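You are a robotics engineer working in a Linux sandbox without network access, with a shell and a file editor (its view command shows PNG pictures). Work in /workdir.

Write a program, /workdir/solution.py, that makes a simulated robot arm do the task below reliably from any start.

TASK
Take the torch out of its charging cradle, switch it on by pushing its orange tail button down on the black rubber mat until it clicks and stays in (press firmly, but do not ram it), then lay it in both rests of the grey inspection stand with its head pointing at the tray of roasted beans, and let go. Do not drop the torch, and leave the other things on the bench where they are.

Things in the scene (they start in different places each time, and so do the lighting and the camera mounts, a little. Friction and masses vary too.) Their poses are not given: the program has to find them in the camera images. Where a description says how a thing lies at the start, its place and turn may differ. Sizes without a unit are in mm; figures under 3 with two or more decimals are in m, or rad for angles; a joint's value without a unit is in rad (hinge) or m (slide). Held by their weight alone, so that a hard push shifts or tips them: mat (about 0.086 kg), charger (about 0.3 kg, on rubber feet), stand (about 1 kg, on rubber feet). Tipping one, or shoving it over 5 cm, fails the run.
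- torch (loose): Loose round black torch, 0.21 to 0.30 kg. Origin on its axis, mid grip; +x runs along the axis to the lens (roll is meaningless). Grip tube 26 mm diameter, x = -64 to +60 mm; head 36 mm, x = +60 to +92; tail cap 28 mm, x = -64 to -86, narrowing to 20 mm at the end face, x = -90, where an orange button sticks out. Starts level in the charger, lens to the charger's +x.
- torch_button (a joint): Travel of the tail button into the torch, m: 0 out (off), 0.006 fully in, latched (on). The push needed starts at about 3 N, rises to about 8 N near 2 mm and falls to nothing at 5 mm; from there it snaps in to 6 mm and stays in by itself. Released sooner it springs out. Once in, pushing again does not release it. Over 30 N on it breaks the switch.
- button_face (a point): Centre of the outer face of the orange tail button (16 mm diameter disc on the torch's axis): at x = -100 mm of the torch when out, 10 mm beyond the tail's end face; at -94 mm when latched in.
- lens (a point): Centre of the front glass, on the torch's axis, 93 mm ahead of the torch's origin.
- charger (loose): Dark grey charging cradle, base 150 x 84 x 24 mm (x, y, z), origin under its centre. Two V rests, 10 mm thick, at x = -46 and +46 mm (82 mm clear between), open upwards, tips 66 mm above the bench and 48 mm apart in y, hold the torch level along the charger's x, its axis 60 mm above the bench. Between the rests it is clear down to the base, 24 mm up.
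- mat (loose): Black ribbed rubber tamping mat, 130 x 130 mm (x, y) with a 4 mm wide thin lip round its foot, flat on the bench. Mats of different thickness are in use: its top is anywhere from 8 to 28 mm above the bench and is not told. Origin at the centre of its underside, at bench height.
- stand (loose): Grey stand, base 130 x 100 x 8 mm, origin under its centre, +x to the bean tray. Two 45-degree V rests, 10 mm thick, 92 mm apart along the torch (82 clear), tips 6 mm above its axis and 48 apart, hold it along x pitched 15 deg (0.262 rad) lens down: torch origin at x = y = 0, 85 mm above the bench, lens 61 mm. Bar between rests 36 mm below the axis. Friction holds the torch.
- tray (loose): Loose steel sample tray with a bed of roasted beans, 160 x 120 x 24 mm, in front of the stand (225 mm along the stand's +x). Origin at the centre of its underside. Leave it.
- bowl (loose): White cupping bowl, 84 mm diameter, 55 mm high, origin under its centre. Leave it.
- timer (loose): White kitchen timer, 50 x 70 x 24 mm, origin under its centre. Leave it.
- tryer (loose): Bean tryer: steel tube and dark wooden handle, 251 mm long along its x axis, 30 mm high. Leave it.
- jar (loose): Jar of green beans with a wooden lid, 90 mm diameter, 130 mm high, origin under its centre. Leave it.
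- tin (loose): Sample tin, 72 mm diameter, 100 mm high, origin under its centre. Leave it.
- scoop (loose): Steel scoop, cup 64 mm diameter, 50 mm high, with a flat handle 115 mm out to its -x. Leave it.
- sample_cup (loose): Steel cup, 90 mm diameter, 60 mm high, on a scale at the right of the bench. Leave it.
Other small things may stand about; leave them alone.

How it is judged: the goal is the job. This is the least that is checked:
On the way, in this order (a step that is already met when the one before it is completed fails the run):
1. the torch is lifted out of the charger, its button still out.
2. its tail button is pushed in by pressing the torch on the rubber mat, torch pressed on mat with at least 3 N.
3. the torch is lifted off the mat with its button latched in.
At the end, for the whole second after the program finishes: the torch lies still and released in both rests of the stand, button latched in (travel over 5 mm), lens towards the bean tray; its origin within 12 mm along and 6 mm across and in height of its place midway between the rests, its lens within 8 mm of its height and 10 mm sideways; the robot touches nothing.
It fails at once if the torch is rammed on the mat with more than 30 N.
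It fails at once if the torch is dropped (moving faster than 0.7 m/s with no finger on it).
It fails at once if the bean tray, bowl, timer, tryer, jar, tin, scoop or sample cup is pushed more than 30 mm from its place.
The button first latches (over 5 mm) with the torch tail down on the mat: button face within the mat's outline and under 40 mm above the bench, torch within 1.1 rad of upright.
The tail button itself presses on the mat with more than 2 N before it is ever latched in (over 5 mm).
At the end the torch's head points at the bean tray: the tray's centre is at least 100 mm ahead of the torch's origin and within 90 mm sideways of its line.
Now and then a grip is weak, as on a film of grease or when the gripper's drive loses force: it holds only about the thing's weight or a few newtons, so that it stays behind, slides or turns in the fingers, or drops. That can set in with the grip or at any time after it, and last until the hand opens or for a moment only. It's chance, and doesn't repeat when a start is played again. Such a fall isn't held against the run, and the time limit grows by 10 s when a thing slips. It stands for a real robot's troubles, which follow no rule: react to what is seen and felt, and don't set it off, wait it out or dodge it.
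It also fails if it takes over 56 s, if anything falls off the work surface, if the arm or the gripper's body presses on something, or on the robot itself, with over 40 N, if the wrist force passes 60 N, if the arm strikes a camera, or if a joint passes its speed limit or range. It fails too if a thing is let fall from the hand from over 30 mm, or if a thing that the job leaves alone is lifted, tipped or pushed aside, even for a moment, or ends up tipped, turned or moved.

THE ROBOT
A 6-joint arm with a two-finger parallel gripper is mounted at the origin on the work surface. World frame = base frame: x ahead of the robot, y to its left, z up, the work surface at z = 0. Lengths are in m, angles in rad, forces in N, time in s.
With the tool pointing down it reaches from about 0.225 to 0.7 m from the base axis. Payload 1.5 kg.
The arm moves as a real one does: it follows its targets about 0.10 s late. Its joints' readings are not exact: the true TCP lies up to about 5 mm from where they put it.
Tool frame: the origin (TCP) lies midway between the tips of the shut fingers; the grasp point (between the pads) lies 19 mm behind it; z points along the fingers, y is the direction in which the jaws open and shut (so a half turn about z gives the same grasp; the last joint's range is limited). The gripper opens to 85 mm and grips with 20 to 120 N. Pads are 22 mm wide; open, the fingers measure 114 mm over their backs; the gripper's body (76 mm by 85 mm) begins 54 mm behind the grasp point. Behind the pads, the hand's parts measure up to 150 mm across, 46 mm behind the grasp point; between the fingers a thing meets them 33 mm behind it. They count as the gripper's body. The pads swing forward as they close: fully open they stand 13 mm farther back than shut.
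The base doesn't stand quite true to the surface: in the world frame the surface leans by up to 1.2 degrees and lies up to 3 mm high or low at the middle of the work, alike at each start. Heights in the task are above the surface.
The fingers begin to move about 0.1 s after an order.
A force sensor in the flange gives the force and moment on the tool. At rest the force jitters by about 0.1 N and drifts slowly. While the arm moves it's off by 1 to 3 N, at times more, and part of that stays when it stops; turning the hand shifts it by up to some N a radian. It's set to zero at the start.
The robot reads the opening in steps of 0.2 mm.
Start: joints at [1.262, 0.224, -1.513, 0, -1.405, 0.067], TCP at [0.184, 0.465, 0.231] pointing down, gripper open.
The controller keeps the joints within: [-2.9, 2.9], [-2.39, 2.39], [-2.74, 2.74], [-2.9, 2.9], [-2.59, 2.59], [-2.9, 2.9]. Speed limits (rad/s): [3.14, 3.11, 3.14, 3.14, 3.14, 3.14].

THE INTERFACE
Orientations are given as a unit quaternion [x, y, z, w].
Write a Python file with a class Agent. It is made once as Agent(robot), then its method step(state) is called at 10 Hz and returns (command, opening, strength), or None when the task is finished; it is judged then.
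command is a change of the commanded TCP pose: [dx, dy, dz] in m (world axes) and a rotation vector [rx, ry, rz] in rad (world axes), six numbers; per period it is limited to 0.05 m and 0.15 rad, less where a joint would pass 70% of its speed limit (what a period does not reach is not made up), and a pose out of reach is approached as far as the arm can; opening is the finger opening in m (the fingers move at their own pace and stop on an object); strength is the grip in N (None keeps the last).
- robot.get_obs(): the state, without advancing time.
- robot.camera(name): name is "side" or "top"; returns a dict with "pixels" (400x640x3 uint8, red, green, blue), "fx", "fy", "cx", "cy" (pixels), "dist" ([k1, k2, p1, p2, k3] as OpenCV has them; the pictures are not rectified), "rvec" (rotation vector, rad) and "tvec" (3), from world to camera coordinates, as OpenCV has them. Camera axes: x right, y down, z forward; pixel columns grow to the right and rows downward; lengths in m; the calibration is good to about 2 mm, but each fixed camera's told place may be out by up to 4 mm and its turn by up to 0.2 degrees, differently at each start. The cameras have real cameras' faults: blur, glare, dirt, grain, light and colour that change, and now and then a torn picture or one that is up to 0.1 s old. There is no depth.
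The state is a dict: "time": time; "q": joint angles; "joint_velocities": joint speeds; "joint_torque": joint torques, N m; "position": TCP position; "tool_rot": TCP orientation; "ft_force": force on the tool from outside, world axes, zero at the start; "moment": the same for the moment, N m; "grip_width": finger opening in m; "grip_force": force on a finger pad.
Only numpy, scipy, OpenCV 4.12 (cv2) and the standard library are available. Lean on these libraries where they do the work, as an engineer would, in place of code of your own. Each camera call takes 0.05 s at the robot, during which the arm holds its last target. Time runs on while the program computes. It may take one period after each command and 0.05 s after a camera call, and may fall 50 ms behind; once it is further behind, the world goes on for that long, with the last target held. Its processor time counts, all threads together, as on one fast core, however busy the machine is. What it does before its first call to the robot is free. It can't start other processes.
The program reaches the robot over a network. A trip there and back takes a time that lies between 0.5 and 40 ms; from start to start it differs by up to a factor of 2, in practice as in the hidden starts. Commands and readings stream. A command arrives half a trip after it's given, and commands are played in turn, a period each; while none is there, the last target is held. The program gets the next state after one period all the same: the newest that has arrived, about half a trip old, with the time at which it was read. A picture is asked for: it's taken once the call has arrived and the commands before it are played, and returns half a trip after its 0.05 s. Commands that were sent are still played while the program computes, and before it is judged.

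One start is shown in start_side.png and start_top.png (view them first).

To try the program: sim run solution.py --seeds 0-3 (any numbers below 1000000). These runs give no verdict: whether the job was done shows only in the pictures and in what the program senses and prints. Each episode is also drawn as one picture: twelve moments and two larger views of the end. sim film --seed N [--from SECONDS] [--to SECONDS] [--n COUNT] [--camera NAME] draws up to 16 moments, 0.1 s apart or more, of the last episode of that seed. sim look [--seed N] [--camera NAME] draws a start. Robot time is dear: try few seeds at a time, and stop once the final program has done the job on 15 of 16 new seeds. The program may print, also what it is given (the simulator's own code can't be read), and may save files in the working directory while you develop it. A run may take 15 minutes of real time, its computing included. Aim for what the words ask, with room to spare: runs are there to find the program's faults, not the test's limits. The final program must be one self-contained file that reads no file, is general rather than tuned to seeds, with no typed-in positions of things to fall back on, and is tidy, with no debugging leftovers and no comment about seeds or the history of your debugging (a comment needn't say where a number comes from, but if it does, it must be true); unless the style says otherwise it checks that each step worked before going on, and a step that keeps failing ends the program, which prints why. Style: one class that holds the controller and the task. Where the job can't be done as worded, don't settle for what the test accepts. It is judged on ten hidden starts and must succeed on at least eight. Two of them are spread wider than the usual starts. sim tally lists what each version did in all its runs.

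View /workdir/start_side.png

View /workdir/start_top.png

```bash
cd /workdir; ls -la; sim --help; nproc; python3 -V; python3 -c "import matplotlib; print('mpl')"
```

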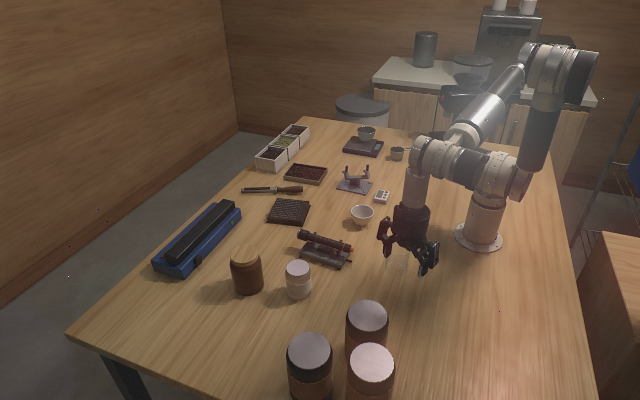

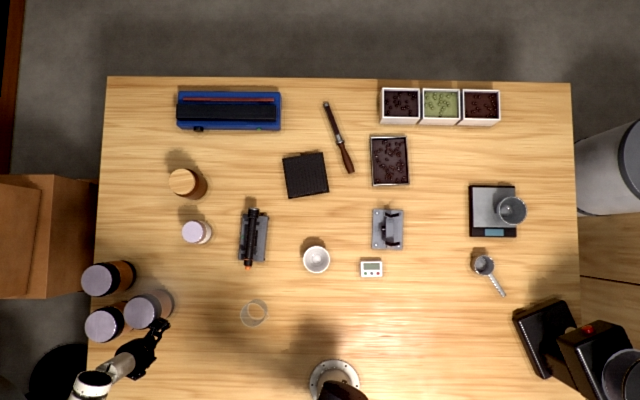

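```text
total 636
drwxr-xr-x  3 agent agent   4096 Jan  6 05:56 .
drwxr-xr-x 23 root  root    4096 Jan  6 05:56 ..
drwxr-xr-x  2 agent agent   4096 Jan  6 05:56 pics
-rw-r--r--  1 agent agent 324856 Jan  1  1970 start_side.png
-rw-r--r--  1 agent agent 307464 Jan  1  1970 start_top.png
usage: sim [-h] {run,look,film,tally} ...

positional arguments:
  {run,look,film,tally}

options:
  -h, --help            show this help message and exit
4
Python 3.13.15
Traceback (most recent call last):
  File "<string>", line 1, in <module>
    import matplotlib; print('mpl')
    ^^^^^^^^^^^^^^^^^
ModuleNotFoundError: No module named 'matplotlib'
```

```bash
cd /workdir; for c in run look film tally; do sim $c --help; done; ls pics; cat > probe.py <<'E'
import numpy as np, pickle, time, os
class Agent:
    def __init__(s, robot):
        s.r=robot; s.n=0; s.d=[]
    def step(s, st):
        s.n+=1
        if s.n<=4:
            s.d.append((st,{c:s.r.camera(c) for c in('side','top')}))
            return np.zeros(6),0.085,None
        print(st); print({c:{k:v for k,v in s.d[0][1][c].items() if k!='pixels'} for c in('side','top')})
        os.makedirs('data',exist_ok=True)
        pickle.dump(s.d,open('data/p%d.pkl'%time.time_ns(),'wb'))
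        return None
E
sim run probe.py --seeds 0-1; ls . data pics
```

```text
usage: sim run [-h] [--seeds SEEDS] [--film] program

positional arguments:
  program

options:
  -h, --help     show this help message and exit
  --seeds SEEDS
  --film
usage: sim look [-h] [--seed SEED] [--camera CAMERA]

options:
  -h, --help       show this help message and exit
  --seed SEED
  --camera CAMERA
usage: sim film [-h] [--seed SEED] [--from START] [--to STOP] [--n N]
                [--camera CAMERA]

options:
  -h, --help       show this help message and exit
  --seed SEED
  --from START
  --to STOP
  --n N
  --camera CAMERA
usage: sim tally [-h] [program]

positional arguments:
  program

options:
  -h, --help  show this help message and exit
seed 0: ran (2.18 s)
  peaks (forces smoothed over 0.04 s; joint_speed as a share of its limit): {'wrist_N': 0.03, 'joint_speed': 0.0}
  printed:
    {'time': 0.875, 'q': array([ 1.26159324e+00,  2.24381536e-01, -1.51386014e+00,  1.28016911e-04,
           -1.40455628e+00,  6.65949001e-02]), 'joint_velocities': array([-4.58325166e-05, -1.09508286e-03, -1.79124699e-04,  1.31758286e-03,
            8.27812539e-04,  2.95687636e-04]), 'joint_torque': array([-4.23553515e-02, -2.94527792e+01,  1.90279053e+01, -5.98680303e-01,
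           -2.79944696e-02,  1.20385946e-02]), 'position': array([0.18341922, 0.46486994, 0.23070916]), 'tool_rot': array([ 8.26750936e-01,  5.62567795e-01, -5.13477754e-04,  3.21737408e-04]), 'ft_force': array([0.05235048, 0.04322346, 0.06486877]), 'moment': array([-0.00615451, -0.00449862, -0.0032847 ]), 'grip_force': 0.0, 'grip_width': 0.08505}
    {'side': {'fx': 384.2166666666667, 'fy': 384.0944444444445, 'cx': 321.66666666666663, 'cy': 199.23888888888888, 'dist': array([ 7.630e-03, -4.988e-02, -9.000e-05, -4.700e-04,  3.309e-02]), 'rvec': array([ 0.51469428, -2.58016548,  1.32717572]), 'tvec': array([0.54363145, 0.15719143, 1.31294488])}, 'top': {'fx': 391.42, 'fy': 390.97, 'cx': 319.06, 'cy': 198.53, 'dist': array([-0.05472,  0.0615 ,  0.0004 ,  0.00075, -0.02051]), 'rvec': array([ 2.1820199 , -2.15672875,  0.0645201 ]), 'tvec': array([0.03365675, 0.57437723, 1.23671616])}}
seed 1: ran (2.21 s)
  peaks (forces smoothed over 0.04 s; joint_speed as a share of its limit): {'wrist_N': 0.03, 'joint_speed': 0.0}
  printed:
    {'time': 0.9, 'q': array([ 1.26157015e+00,  2.24380482e-01, -1.51386099e+00,  1.01085130e-04,
           -1.40460343e+00,  6.66255617e-02]), 'joint_velocities': array([-0.00028729,  0.00052552,  0.00156324, -0.00089899, -0.0019256 ,
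           -0.00029249]), 'joint_torque': array([-5.03244762e-02, -2.94344037e+01,  1.90122687e+01, -5.98190038e-01,
           -2.40518091e-02, -8.31519732e-03]), 'position': array([0.1834333 , 0.46484929, 0.23071056]), 'tool_rot': array([ 8.26764783e-01,  5.62547419e-01, -5.23778601e-04,  3.46665121e-04]), 'ft_force': array([-0.0501858 ,  0.02813763, -0.03272377]), 'moment': array([ 0.00161812,  0.00116735, -0.00050479]), 'grip_force': 0.0, 'grip_width': 0.08505}
    {'side': {'fx': 384.2166666666667, 'fy': 384.0944444444445, 'cx': 321.66666666666663, 'cy': 199.23888888888888, 'dist': array([ 7.630e-03, -4.988e-02, -9.000e-05, -4.700e-04,  3.309e-02]), 'rvec': array([ 0.48998826, -2.59256049,  1.33891918]), 'tvec': array([0.53398825, 0.15645979, 1.31348364])}, 'top': {'fx': 391.42, 'fy': 390.97, 'cx': 319.06, 'cy': 198.53, 'dist': array([-0.05472,  0.0615 ,  0.0004 ,  0.00075, -0.02051]), 'rvec': array([ 2.19588515, -2.16449603,  0.09545632]), 'tvec': array([0.02048545, 0.57824848, 1.21958882])}}
seed 0 drawn, picture: /workdir/pics/film_2_0.png
seed 1 drawn, picture: /workdir/pics/film_2_1.png
2 run
.:
data
pics
probe.py
start_side.png
start_top.png

data:
p1799214994943316257.pkl
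p1799214995386236046.pkl

pics:
film_2_0.png
film_2_1.png
```

```bash
cd /workdir; for s in 2 3 4 5 6 7; do sim look --seed $s --camera top; done; sim look --seed 2;  ls pics; cat > v.py <<'E'
import pickle,glob,cv2,numpy as np
for i,f in enumerate(sorted(glob.glob('data/p*.pkl'))):
    d=pickle.load(open(f,'rb'))
    t=np.mean([x[1]['top']['pixels'] for x in d],0).astype(np.uint8)[...,::-1]
    s=np.mean([x[1]['side']['pixels'] for x in d],0).astype(np.uint8)[...,::-1]
    a=cv2.resize(t[110:310,190:460],None,fx=5,fy=5,interpolation=cv2.INTER_CUBIC)
    b=cv2.resize(s[130:300,220:450],None,fx=6,fy=6,interpolation=cv2.INTER_CUBIC)
    cv2.imwrite(f'pics/z{i}t.png',a);cv2.imwrite(f'pics/z{i}s.png',b)
    for c in('top','side'):
        k=d[0][1][c];R=cv2.Rodrigues(k['rvec'])[0];print(c,-R.T@k['tvec'])
E
python3 v.py
```

View /workdir/pics/z0t.png

View /workdir/pics/z0s.png

View /workdir/pics/film_2_1.png

```text
picture: /workdir/pics/look_1.png
picture: /workdir/pics/look_2.png
picture: /workdir/pics/look_3.png
picture: /workdir/pics/look_4.png
picture: /workdir/pics/look_5.png
picture: /workdir/pics/look_6.png
picture: /workdir/pics/look_7.png
film_2_0.png
film_2_1.png
look_1.png
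look_2.png
look_3.png
look_4.png
look_5.png
look_6.png
look_7.png
top [0.47178076 0.01226951 1.27975826]
side [0.10726944 1.10890278 0.8960449 ]
top [0.47361493 0.03253056 1.26365284]
side [0.12369212 1.10663807 0.89157996]
```

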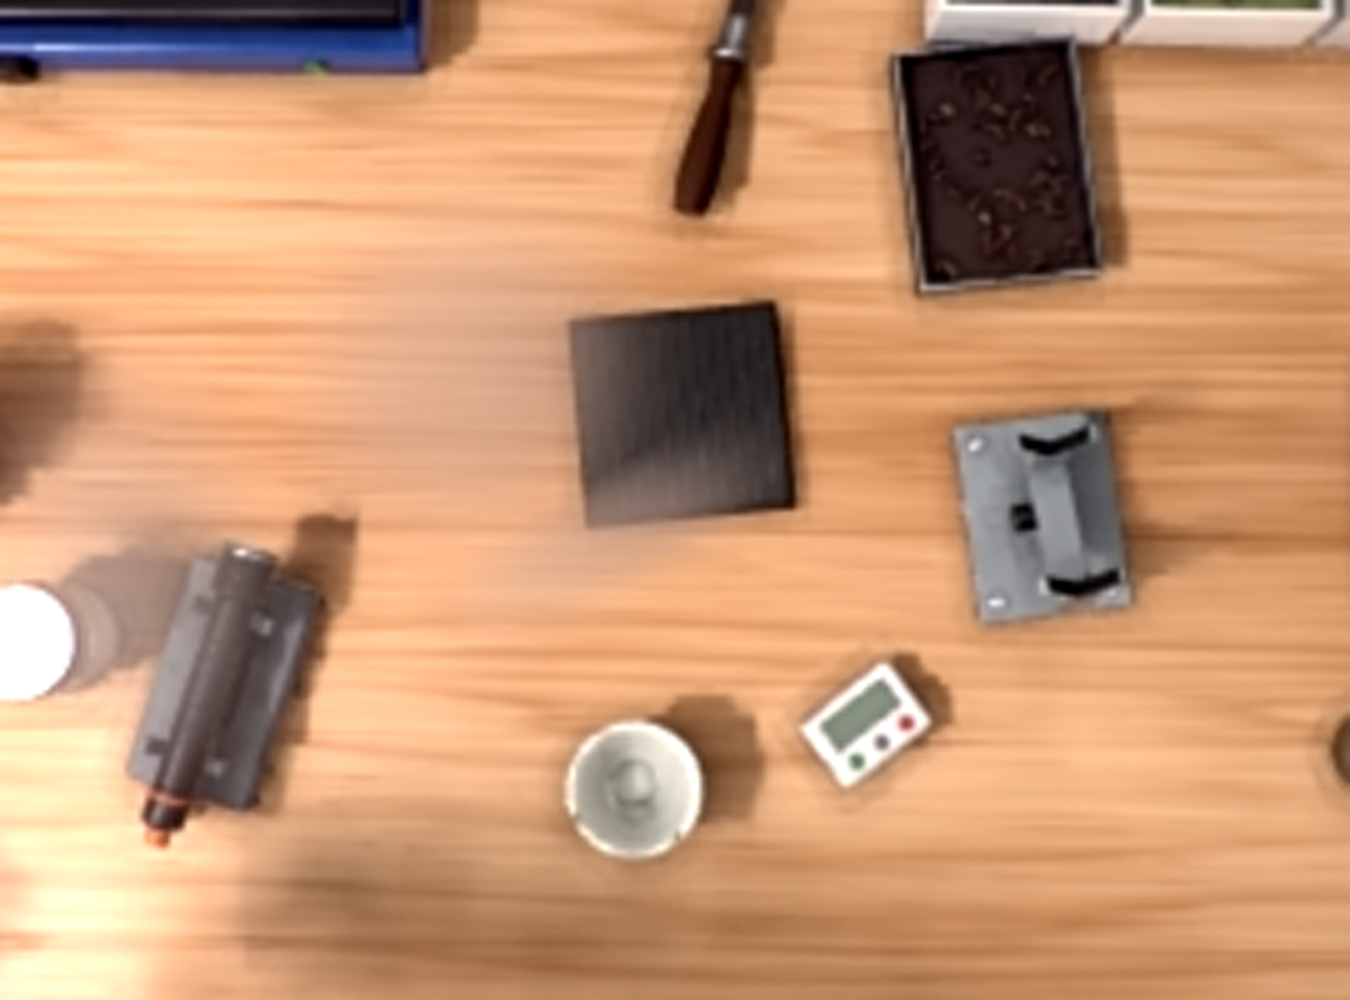

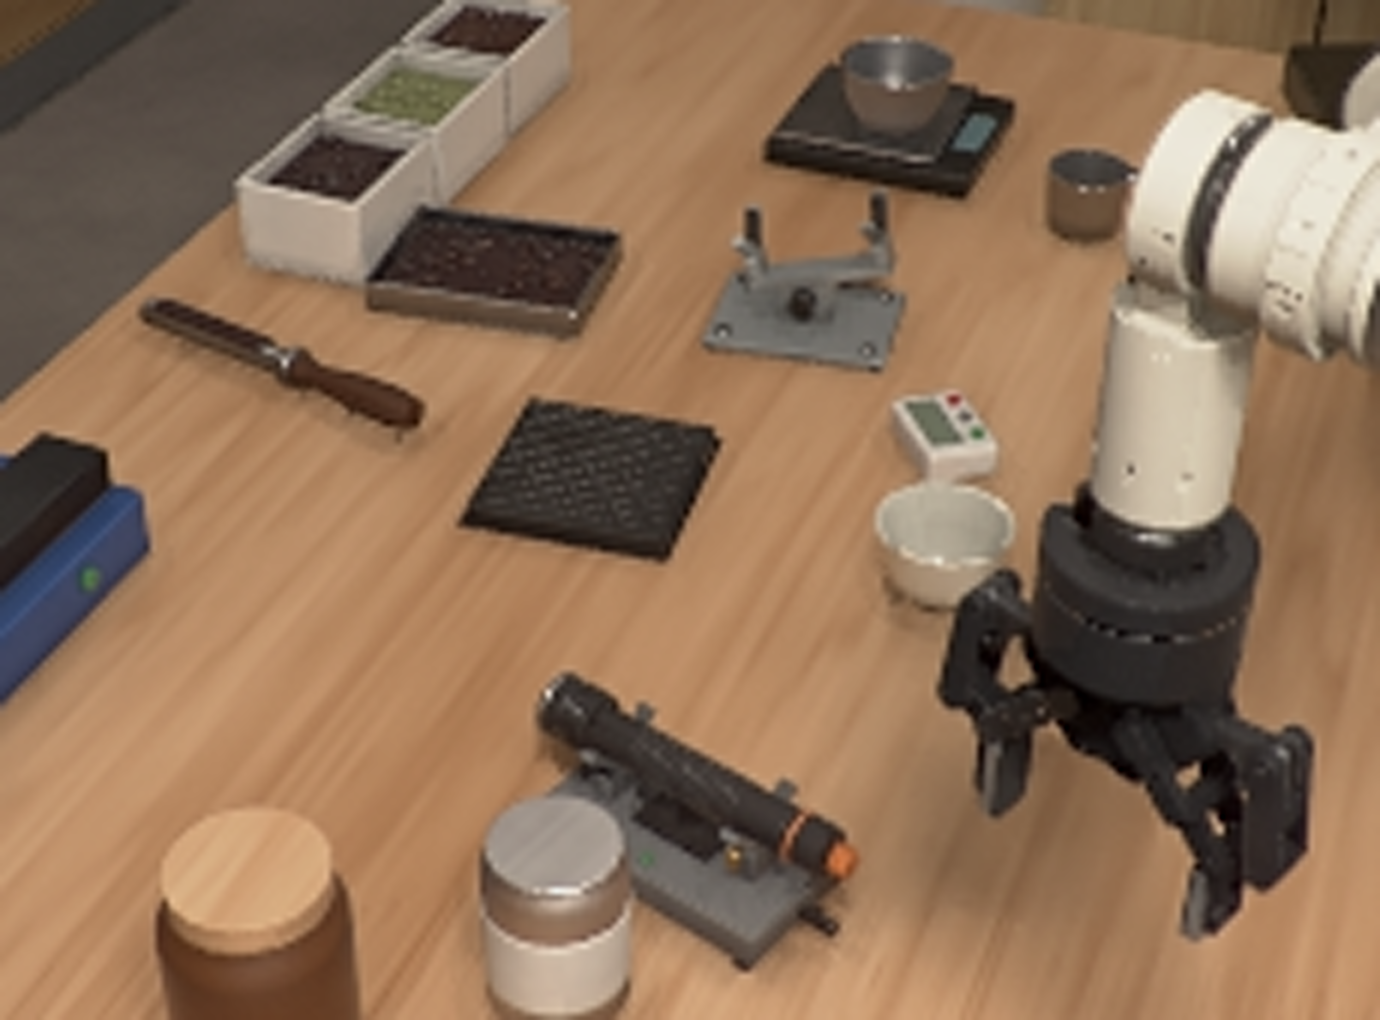

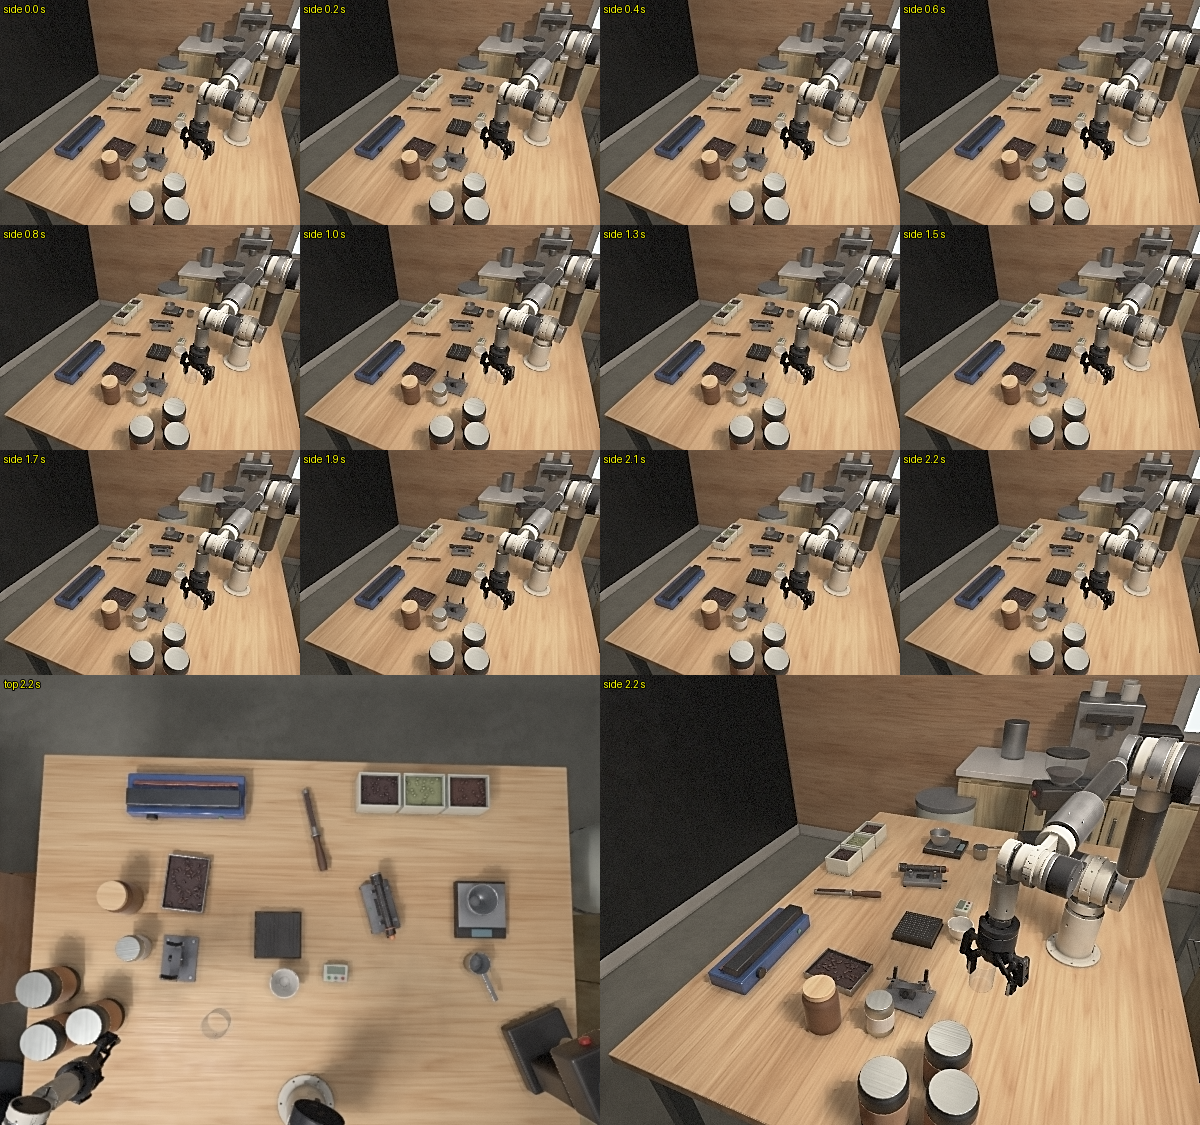

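```bash
cd /workdir; for s in 8 9 10 11 12 13; do sim look --seed $s --camera top; done; python3 -c "
import cv2,numpy as np
I=[cv2.imread(f'pics/look_{i}.png') for i in [1,2,3,4,5,6,8,9,10,11,12,13]]
print(I[0].shape)
cv2.imwrite('pics/m.png',np.vstack([np.hstack(I[i:i+3]) for i in (0,3,6,9)]))"
```

View /workdir/pics/m.png

```text
picture: /workdir/pics/look_8.png
picture: /workdir/pics/look_9.png
picture: /workdir/pics/look_10.png
picture: /workdir/pics/look_11.png
picture: /workdir/pics/look_12.png
picture: /workdir/pics/look_13.png
(400, 640, 3)
```

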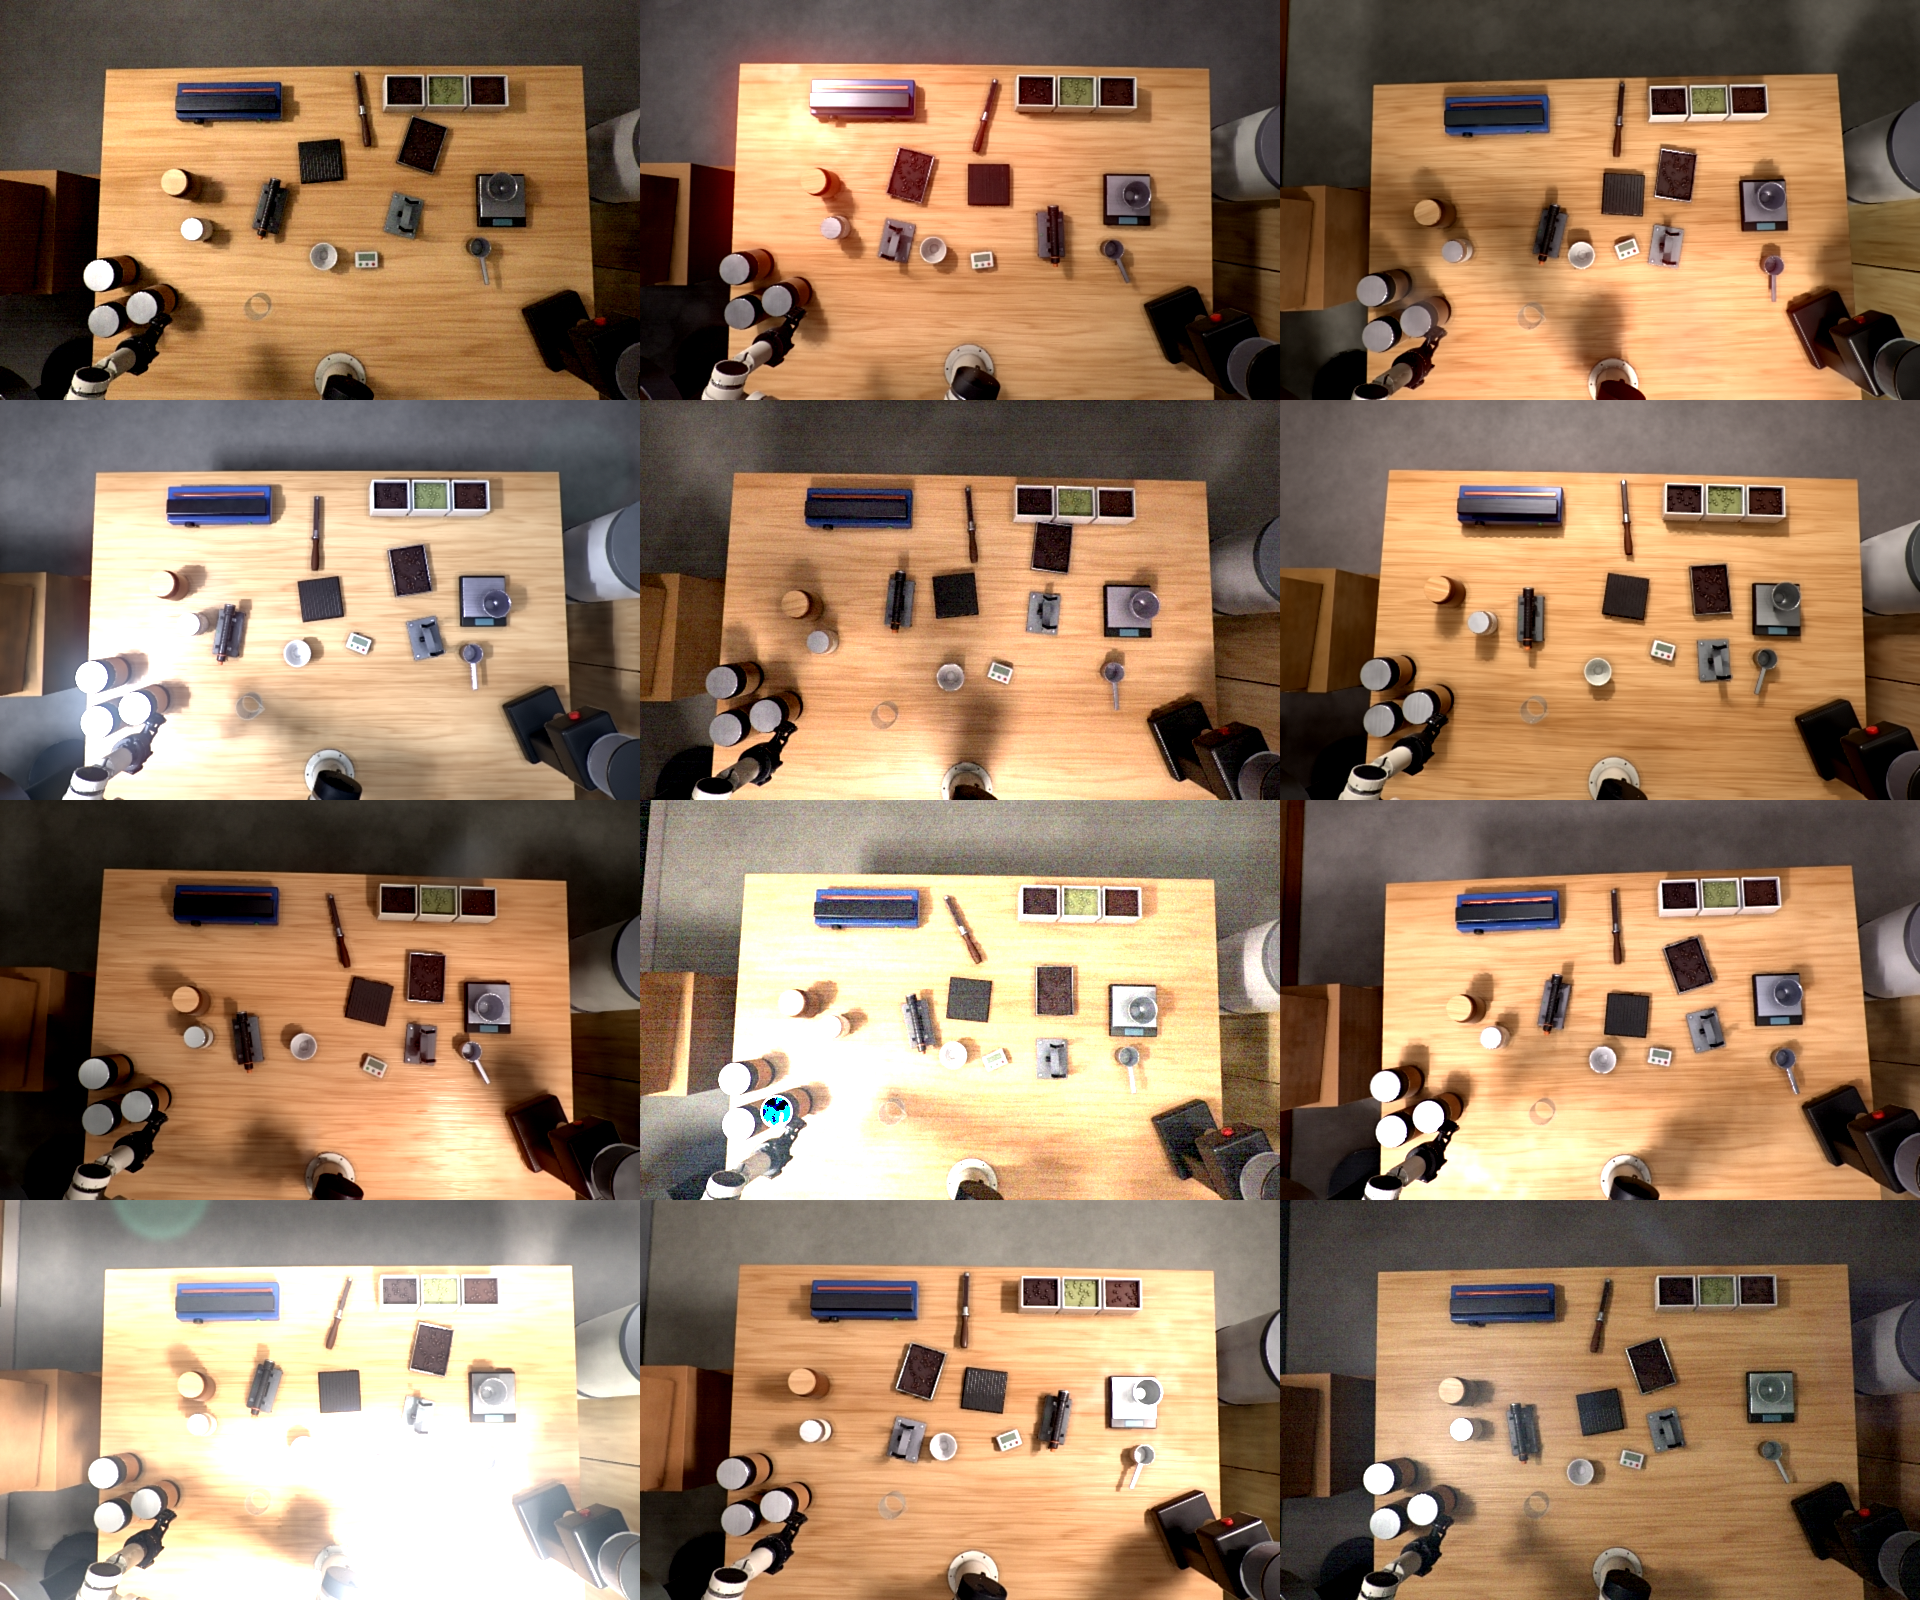

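```bash
cd /workdir; set -- data/p*.pkl; mv $1 data/s0.pkl; mv $2 data/s1.pkl
sed -i '/print(st)/d; s/s.n<=4/s.n<=3/' probe.py
for s in 2 3 5 8 9 11 12 13 14 15 16 17; do sim run probe.py --seeds $s | head -1; mv data/p*.pkl data/s$s.pkl; done
cat > probe2.py <<'E'
import numpy as np, pickle
class Agent:
    def __init__(s, robot):
        s.r=robot; s.d=[]
        s.c=[]
        def seg(n,v): s.c+= [np.array(v,float)/n]*n+[np.zeros(6)]*4
        seg(5,[0.05,-0.05,0.1,0,0,0]); seg(12,[0.25,-0.3,0,0,0,-0.8]); seg(6,[0,0,-0.05,0.5,0,0]); seg(8,[0.05,-0.1,0,-0.5,0.4,0]);seg(6,[-0.1,0,0.05,0,-0.5,-0.7])
    def step(s, st):
        n=len(s.d)
        if n<len(s.c):
            s.d.append((st,s.c[n]))
            return s.c[n],0.085 if n<30 else 0.0 if n<45 else 0.085,40
        pickle.dump(s.d,open('data/kin.pkl','wb'))
E
sim run probe2.py --seeds 0
python3 -c "
import pickle,numpy as np
np.set_printoptions(precision=3,suppress=True,linewidth=200)
for s,c in pickle.load(open('data/kin.pkl','rb')): print(round(s['time'],3),s['q'],s['position'],s['ft_force'],s['moment'],round(s['grip_width'],4),round(s['grip_force'],1))"
python3 -c "
import cv2,numpy as np,pickle
I=[]
for s in [0,1,2,3,5,8,9,11,12,13,14,15,16,17]:
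    d=pickle.load(open(f'data/s{s}.pkl','rb'))
    t=np.mean([x[1]['top']['pixels'] for x in d],0).astype(np.uint8)[110:310,190:490,::-1]
    b=np.mean([x[1]['side']['pixels'] for x in d],0).astype(np.uint8)[120:320,220:450,::-1]
    I.append(np.hstack([t,b]).copy()); cv2.putText(I[-1],str(s),(2,15),0,.6,(0,255,0),2)
I.append(I[-1]*0)
cv2.imwrite('pics/m.png',cv2.resize(np.vstack([np.hstack(I[i:i+3]) for i in (0,3,6,9,12)]),None,fx=1.25,fy=1.25,interpolation=cv2.INTER_CUBIC))"
```

View /workdir/pics/m.png

```text
seed 2: ran (1.96 s)
seed 3: ran (1.97 s)
seed 5: ran (1.96 s)
seed 8: ran (1.98 s)
seed 9: ran (1.97 s)
seed 11: ran (1.97 s)
seed 12: ran (1.97 s)
seed 13: ran (1.97 s)
seed 14: ran (1.97 s)
seed 15: ran (1.99 s)
seed 16: ran (1.99 s)
seed 17: ran (1.96 s)
seed 0: ran (7.01 s)
  peaks (forces smoothed over 0.04 s; joint_speed as a share of its limit): {'wrist_N': 2.35, 'joint_speed': 0.51}
seed 0 drawn, picture: /workdir/pics/film_15_0.png
1 run
0.0 [ 1.262  0.224 -1.514  0.    -1.405  0.067] [0.183 0.465 0.231] [0. 0. 0.] [-0. -0.  0.] 0.0854 0.0
0.1 [ 1.26   0.223 -1.513  0.    -1.408  0.063] [0.184 0.464 0.232] [-1.178  1.26  -1.833] [0.088 0.054 0.007] 0.0854 0.0
0.2 [ 1.241  0.207 -1.497  0.    -1.444  0.042] [0.191 0.456 0.247] [-1.84   1.617 -1.346] [0.01  0.045 0.004] 0.0851 0.0
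0.3 [ 1.215  0.185 -1.472  0.    -1.486  0.017] [0.201 0.447 0.268] [-1.229  0.231  0.659] [-0.007  0.038  0.007] 0.0851 0.0
0.4 [ 1.188  0.167 -1.444  0.    -1.531 -0.009] [0.212 0.437 0.289] [-1.321  0.104  0.429] [-0.008  0.001 -0.006] 0.0851 0.0
0.5 [ 1.161  0.153 -1.412  0.    -1.576 -0.036] [0.222 0.427 0.309] [-0.294  0.103 -0.057] [-0.015  0.003  0.003] 0.0851 0.0
0.6 [ 1.137  0.144 -1.38   0.    -1.615 -0.059] [0.231 0.419 0.327] [-0.109 -1.032  1.267] [-0.066 -0.057  0.003] 0.0851 0.0
0.7 [ 1.13   0.141 -1.373  0.    -1.624 -0.065] [0.233 0.416 0.331] [-0.892  0.057 -0.56 ] [-0.016  0.009 -0.   ] 0.0851 0.0
0.8 [ 1.13   0.141 -1.373  0.    -1.626 -0.066] [0.233 0.416 0.331] [-0.546  0.87  -0.327] [ 0.022  0.009 -0.004] 0.0851 0.0
0.9 [ 1.13   0.141 -1.372  0.    -1.627 -0.066] [0.233 0.416 0.331] [-0.195  0.622 -0.258] [ 0.025  0.005 -0.002] 0.0851 0.0
1.0 [ 1.122  0.139 -1.373  0.    -1.627 -0.066] [0.236 0.413 0.332] [-2.202  2.808 -0.757] [0.158 0.151 0.002] 0.0851 0.0
1.1 [ 1.071  0.118 -1.395  0.    -1.627 -0.066] [0.253 0.394 0.333] [-0.252  0.93  -0.7  ] [ 0.049  0.024 -0.001] 0.0851 0.0
1.2 [ 1.004  0.092 -1.423  0.    -1.627 -0.066] [0.274 0.368 0.333] [ 1.548  1.498 -0.899] [ 0.007 -0.016 -0.007] 0.0851 0.0
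1.3 [ 0.935  0.072 -1.442  0.    -1.627 -0.067] [0.294 0.343 0.333] [-1.264  0.012 -0.499] [ 0.016 -0.008 -0.006] 0.0851 0.0
1.4 [ 0.863  0.06  -1.455  0.    -1.627 -0.071] [0.315 0.317 0.334] [ 0.764  2.191 -0.809] [ 0.013 -0.025 -0.008] 0.0851 0.0
1.5 [ 0.791  0.055 -1.46   0.    -1.627 -0.077] [0.336 0.292 0.334] [ 1.497  1.599 -0.281] [ 0.018 -0.026 -0.009] 0.0851 0.0
1.6 [ 0.718  0.055 -1.461  0.    -1.627 -0.083] [0.356 0.267 0.334] [ 1.812  1.357 -0.018] [ 0.006 -0.069 -0.015] 0.0851 0.0
1.7 [ 0.645  0.057 -1.459  0.    -1.627 -0.089] [0.375 0.241 0.333] [ 1.282 -0.661 -0.406] [-0.036 -0.027 -0.007] 0.0851 0.0
1.8 [ 0.573  0.071 -1.444  0.    -1.627 -0.094] [0.396 0.216 0.334] [ 0.964 -0.346 -0.682] [-0.046 -0.062 -0.009] 0.0851 0.0
1.9 [ 0.503  0.092 -1.421  0.    -1.627 -0.098] [0.417 0.192 0.334] [ 2.855 -1.64  -0.168] [-0.056 -0.075 -0.015] 0.0851 0.0
2.0 [ 0.435  0.119 -1.391  0.    -1.627 -0.099] [0.439 0.167 0.334] [ 2.189 -1.259 -0.151] [-0.035 -0.059 -0.017] 0.0851 0.0
2.1 [ 0.369  0.152 -1.354  0.    -1.63  -0.099] [0.46  0.142 0.334] [ 2.087 -1.49   0.799] [-0.06  -0.069 -0.019] 0.0851 0.0
2.2 [ 0.314  0.186 -1.315  0.    -1.634 -0.098] [0.479 0.12  0.334] [ 2.985 -3.809  0.068] [-0.181 -0.201 -0.03 ] 0.0851 0.0
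2.3 [ 0.3    0.197 -1.306  0.    -1.636 -0.096] [0.483 0.115 0.332] [ 2.707 -1.433 -0.125] [-0.08  -0.102 -0.023] 0.0851 0.0
2.4 [ 0.3    0.197 -1.306  0.    -1.636 -0.095] [0.483 0.114 0.332] [ 2.705 -1.58  -0.304] [-0.07  -0.096 -0.024] 0.0851 0.0
2.5 [ 0.3    0.197 -1.306  0.    -1.636 -0.095] [0.483 0.114 0.332] [ 2.588 -1.763 -0.19 ] [-0.064 -0.085 -0.026] 0.0851 0.0
2.6 [ 0.296  0.198 -1.306  0.01  -1.636 -0.101] [0.483 0.115 0.332] [ 2.147 -1.785  0.982] [-0.047 -0.066 -0.026] 0.0851 0.0
2.7 [ 0.258  0.192 -1.325  0.075 -1.609 -0.14 ] [0.484 0.117 0.324] [ 3.134 -0.757 -0.643] [-0.082 -0.118 -0.032] 0.0851 0.0
2.8 [ 0.207  0.18  -1.359  0.155 -1.578 -0.191] [0.483 0.117 0.315] [ 3.866 -2.224 -0.649] [-0.169 -0.101 -0.041] 0.0851 0.0
2.9 [ 0.154  0.172 -1.391  0.238 -1.551 -0.248] [0.483 0.116 0.307] [ 3.709 -2.56   1.256] [-0.197 -0.104 -0.058] 0.0851 0.0
3.0 [ 0.101  0.169 -1.421  0.323 -1.529 -0.31 ] [0.483 0.116 0.299] [ 2.557 -3.576  1.399] [-0.248 -0.099 -0.065] 0.0851 0.0
3.1 [ 0.049  0.169 -1.451  0.408 -1.513 -0.375] [0.483 0.116 0.292] [ 3.844 -1.045  1.589] [-0.295 -0.09  -0.067] 0.0851 0.0
3.2 [ 0.003  0.172 -1.476  0.479 -1.504 -0.429] [0.483 0.115 0.286] [ 2.481 -3.189  0.442] [-0.383 -0.067 -0.062] 0.0738 0.0
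3.3 [-0.008  0.174 -1.483  0.495 -1.501 -0.444] [0.483 0.114 0.284] [ 2.893 -2.279  0.995] [-0.346 -0.069 -0.064] 0.0599 0.0
3.4 [-0.008  0.174 -1.484  0.499 -1.498 -0.448] [0.484 0.115 0.284] [ 2.498 -2.226  1.708] [-0.327 -0.07  -0.059] 0.0448 0.0
3.5 [-0.008  0.174 -1.486  0.5   -1.497 -0.448] [0.484 0.116 0.283] [ 2.535 -1.625  1.493] [-0.322 -0.054 -0.06 ] 0.029 0.0
3.6 [-0.008  0.18  -1.483  0.497 -1.499 -0.442] [0.484 0.115 0.281] [ 1.472 -0.807 -0.578] [-0.282 -0.026 -0.039] 0.0131 0.0
3.7 [-0.003  0.219 -1.429  0.446 -1.543 -0.405] [0.488 0.103 0.28 ] [ 2.533 -2.571  1.059] [-0.33  -0.074 -0.054] 0.0003 0.0
3.8 [ 0.008  0.276 -1.351  0.387 -1.6   -0.364] [0.495 0.09  0.28 ] [ 3.435 -2.426  1.319] [-0.285 -0.14  -0.061] 0.0 0.0
3.9 [ 0.019  0.334 -1.273  0.328 -1.662 -0.327] [0.502 0.078 0.28 ] [ 3.098 -2.328 -1.142] [-0.258 -0.166 -0.043] 0.0 0.0
4.0 [ 0.029  0.394 -1.193  0.272 -1.727 -0.294] [0.508 0.065 0.28 ] [ 1.78  -0.799 -0.588] [-0.212 -0.203 -0.049] 0.0 0.0
4.1 [ 0.039  0.458 -1.111  0.216 -1.794 -0.268] [0.514 0.053 0.279] [ 3.176 -2.752 -0.637] [-0.212 -0.243 -0.029] 0.0 0.0
4.2 [ 0.048  0.524 -1.025  0.162 -1.863 -0.246] [0.521 0.04  0.279] [ 3.622 -2.682  0.089] [-0.157 -0.271 -0.025] 0.0 0.0
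4.3 [ 0.056  0.594 -0.936  0.107 -1.934 -0.23 ] [0.527 0.027 0.279] [ 3.265 -2.391 -1.412] [-0.142 -0.332 -0.02 ] 0.0 0.0
4.4 [ 0.062  0.66  -0.853  0.06  -1.996 -0.221] [0.533 0.017 0.278] [ 2.796 -2.35  -1.528] [-0.155 -0.407  0.011] 0.0 0.0
4.5 [ 0.064  0.679 -0.834  0.049 -2.011 -0.218] [0.534 0.015 0.276] [ 3.271 -2.53  -2.26 ] [-0.112 -0.392 -0.001] 0.0 0.0
4.6 [ 0.065  0.679 -0.834  0.045 -2.016 -0.217] [0.533 0.014 0.277] [ 2.874 -2.167 -1.912] [-0.106 -0.357  0.007] 0.0 0.0
4.7 [ 0.067  0.679 -0.832  0.044 -2.017 -0.217] [0.533 0.015 0.278] [ 2.478 -2.334 -1.765] [-0.092 -0.356  0.003] 0.0121 0.0
4.8 [ 0.067  0.664 -0.846  0.044 -2.007 -0.197] [0.532 0.015 0.28 ] [ 4.287 -2.881 -2.428] [-0.119 -0.462  0.004] 0.0271 0.0
4.9 [ 0.06   0.555 -0.976  0.063 -1.916 -0.116] [0.521 0.017 0.286] [ 5.093 -3.736 -1.92 ] [-0.125 -0.407 -0.02 ] 0.042 0.0
5.0 [ 0.049  0.411 -1.133  0.083 -1.814 -0.019] [0.502 0.016 0.297] [ 4.617 -4.575 -1.272] [-0.184 -0.254 -0.019] 0.0569 0.0
5.1 [ 0.042  0.273 -1.272  0.095 -1.715  0.083] [0.485 0.016 0.307] [ 2.216 -3.776 -2.168] [-0.205 -0.2   -0.043] 0.0712 0.0
5.2 [ 0.04   0.142 -1.402  0.099 -1.622  0.19 ] [0.468 0.016 0.316] [ 4.476 -5.657 -1.786] [-0.189 -0.162 -0.061] 0.084 0.0
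5.3 [ 0.042  0.013 -1.522  0.098 -1.536  0.305] [0.451 0.016 0.324] [ 5.43  -5.767 -1.033] [-0.224 -0.11  -0.09 ] 0.0851 0.0
5.4 [ 0.052 -0.103 -1.621  0.084 -1.469  0.404] [0.435 0.015 0.332] [ 0.718 -4.917 -1.137] [-0.246  0.129 -0.091] 0.0851 0.0
5.5 [ 0.056 -0.135 -1.644  0.08  -1.453  0.431] [0.432 0.016 0.336] [ 2.721 -5.98   0.696] [-0.227  0.03  -0.103] 0.0851 0.0
5.6 [ 0.056 -0.132 -1.644  0.079 -1.447  0.435] [0.434 0.015 0.335] [ 3.324 -5.63   0.773] [-0.22  -0.006 -0.105] 0.0851 0.0
```

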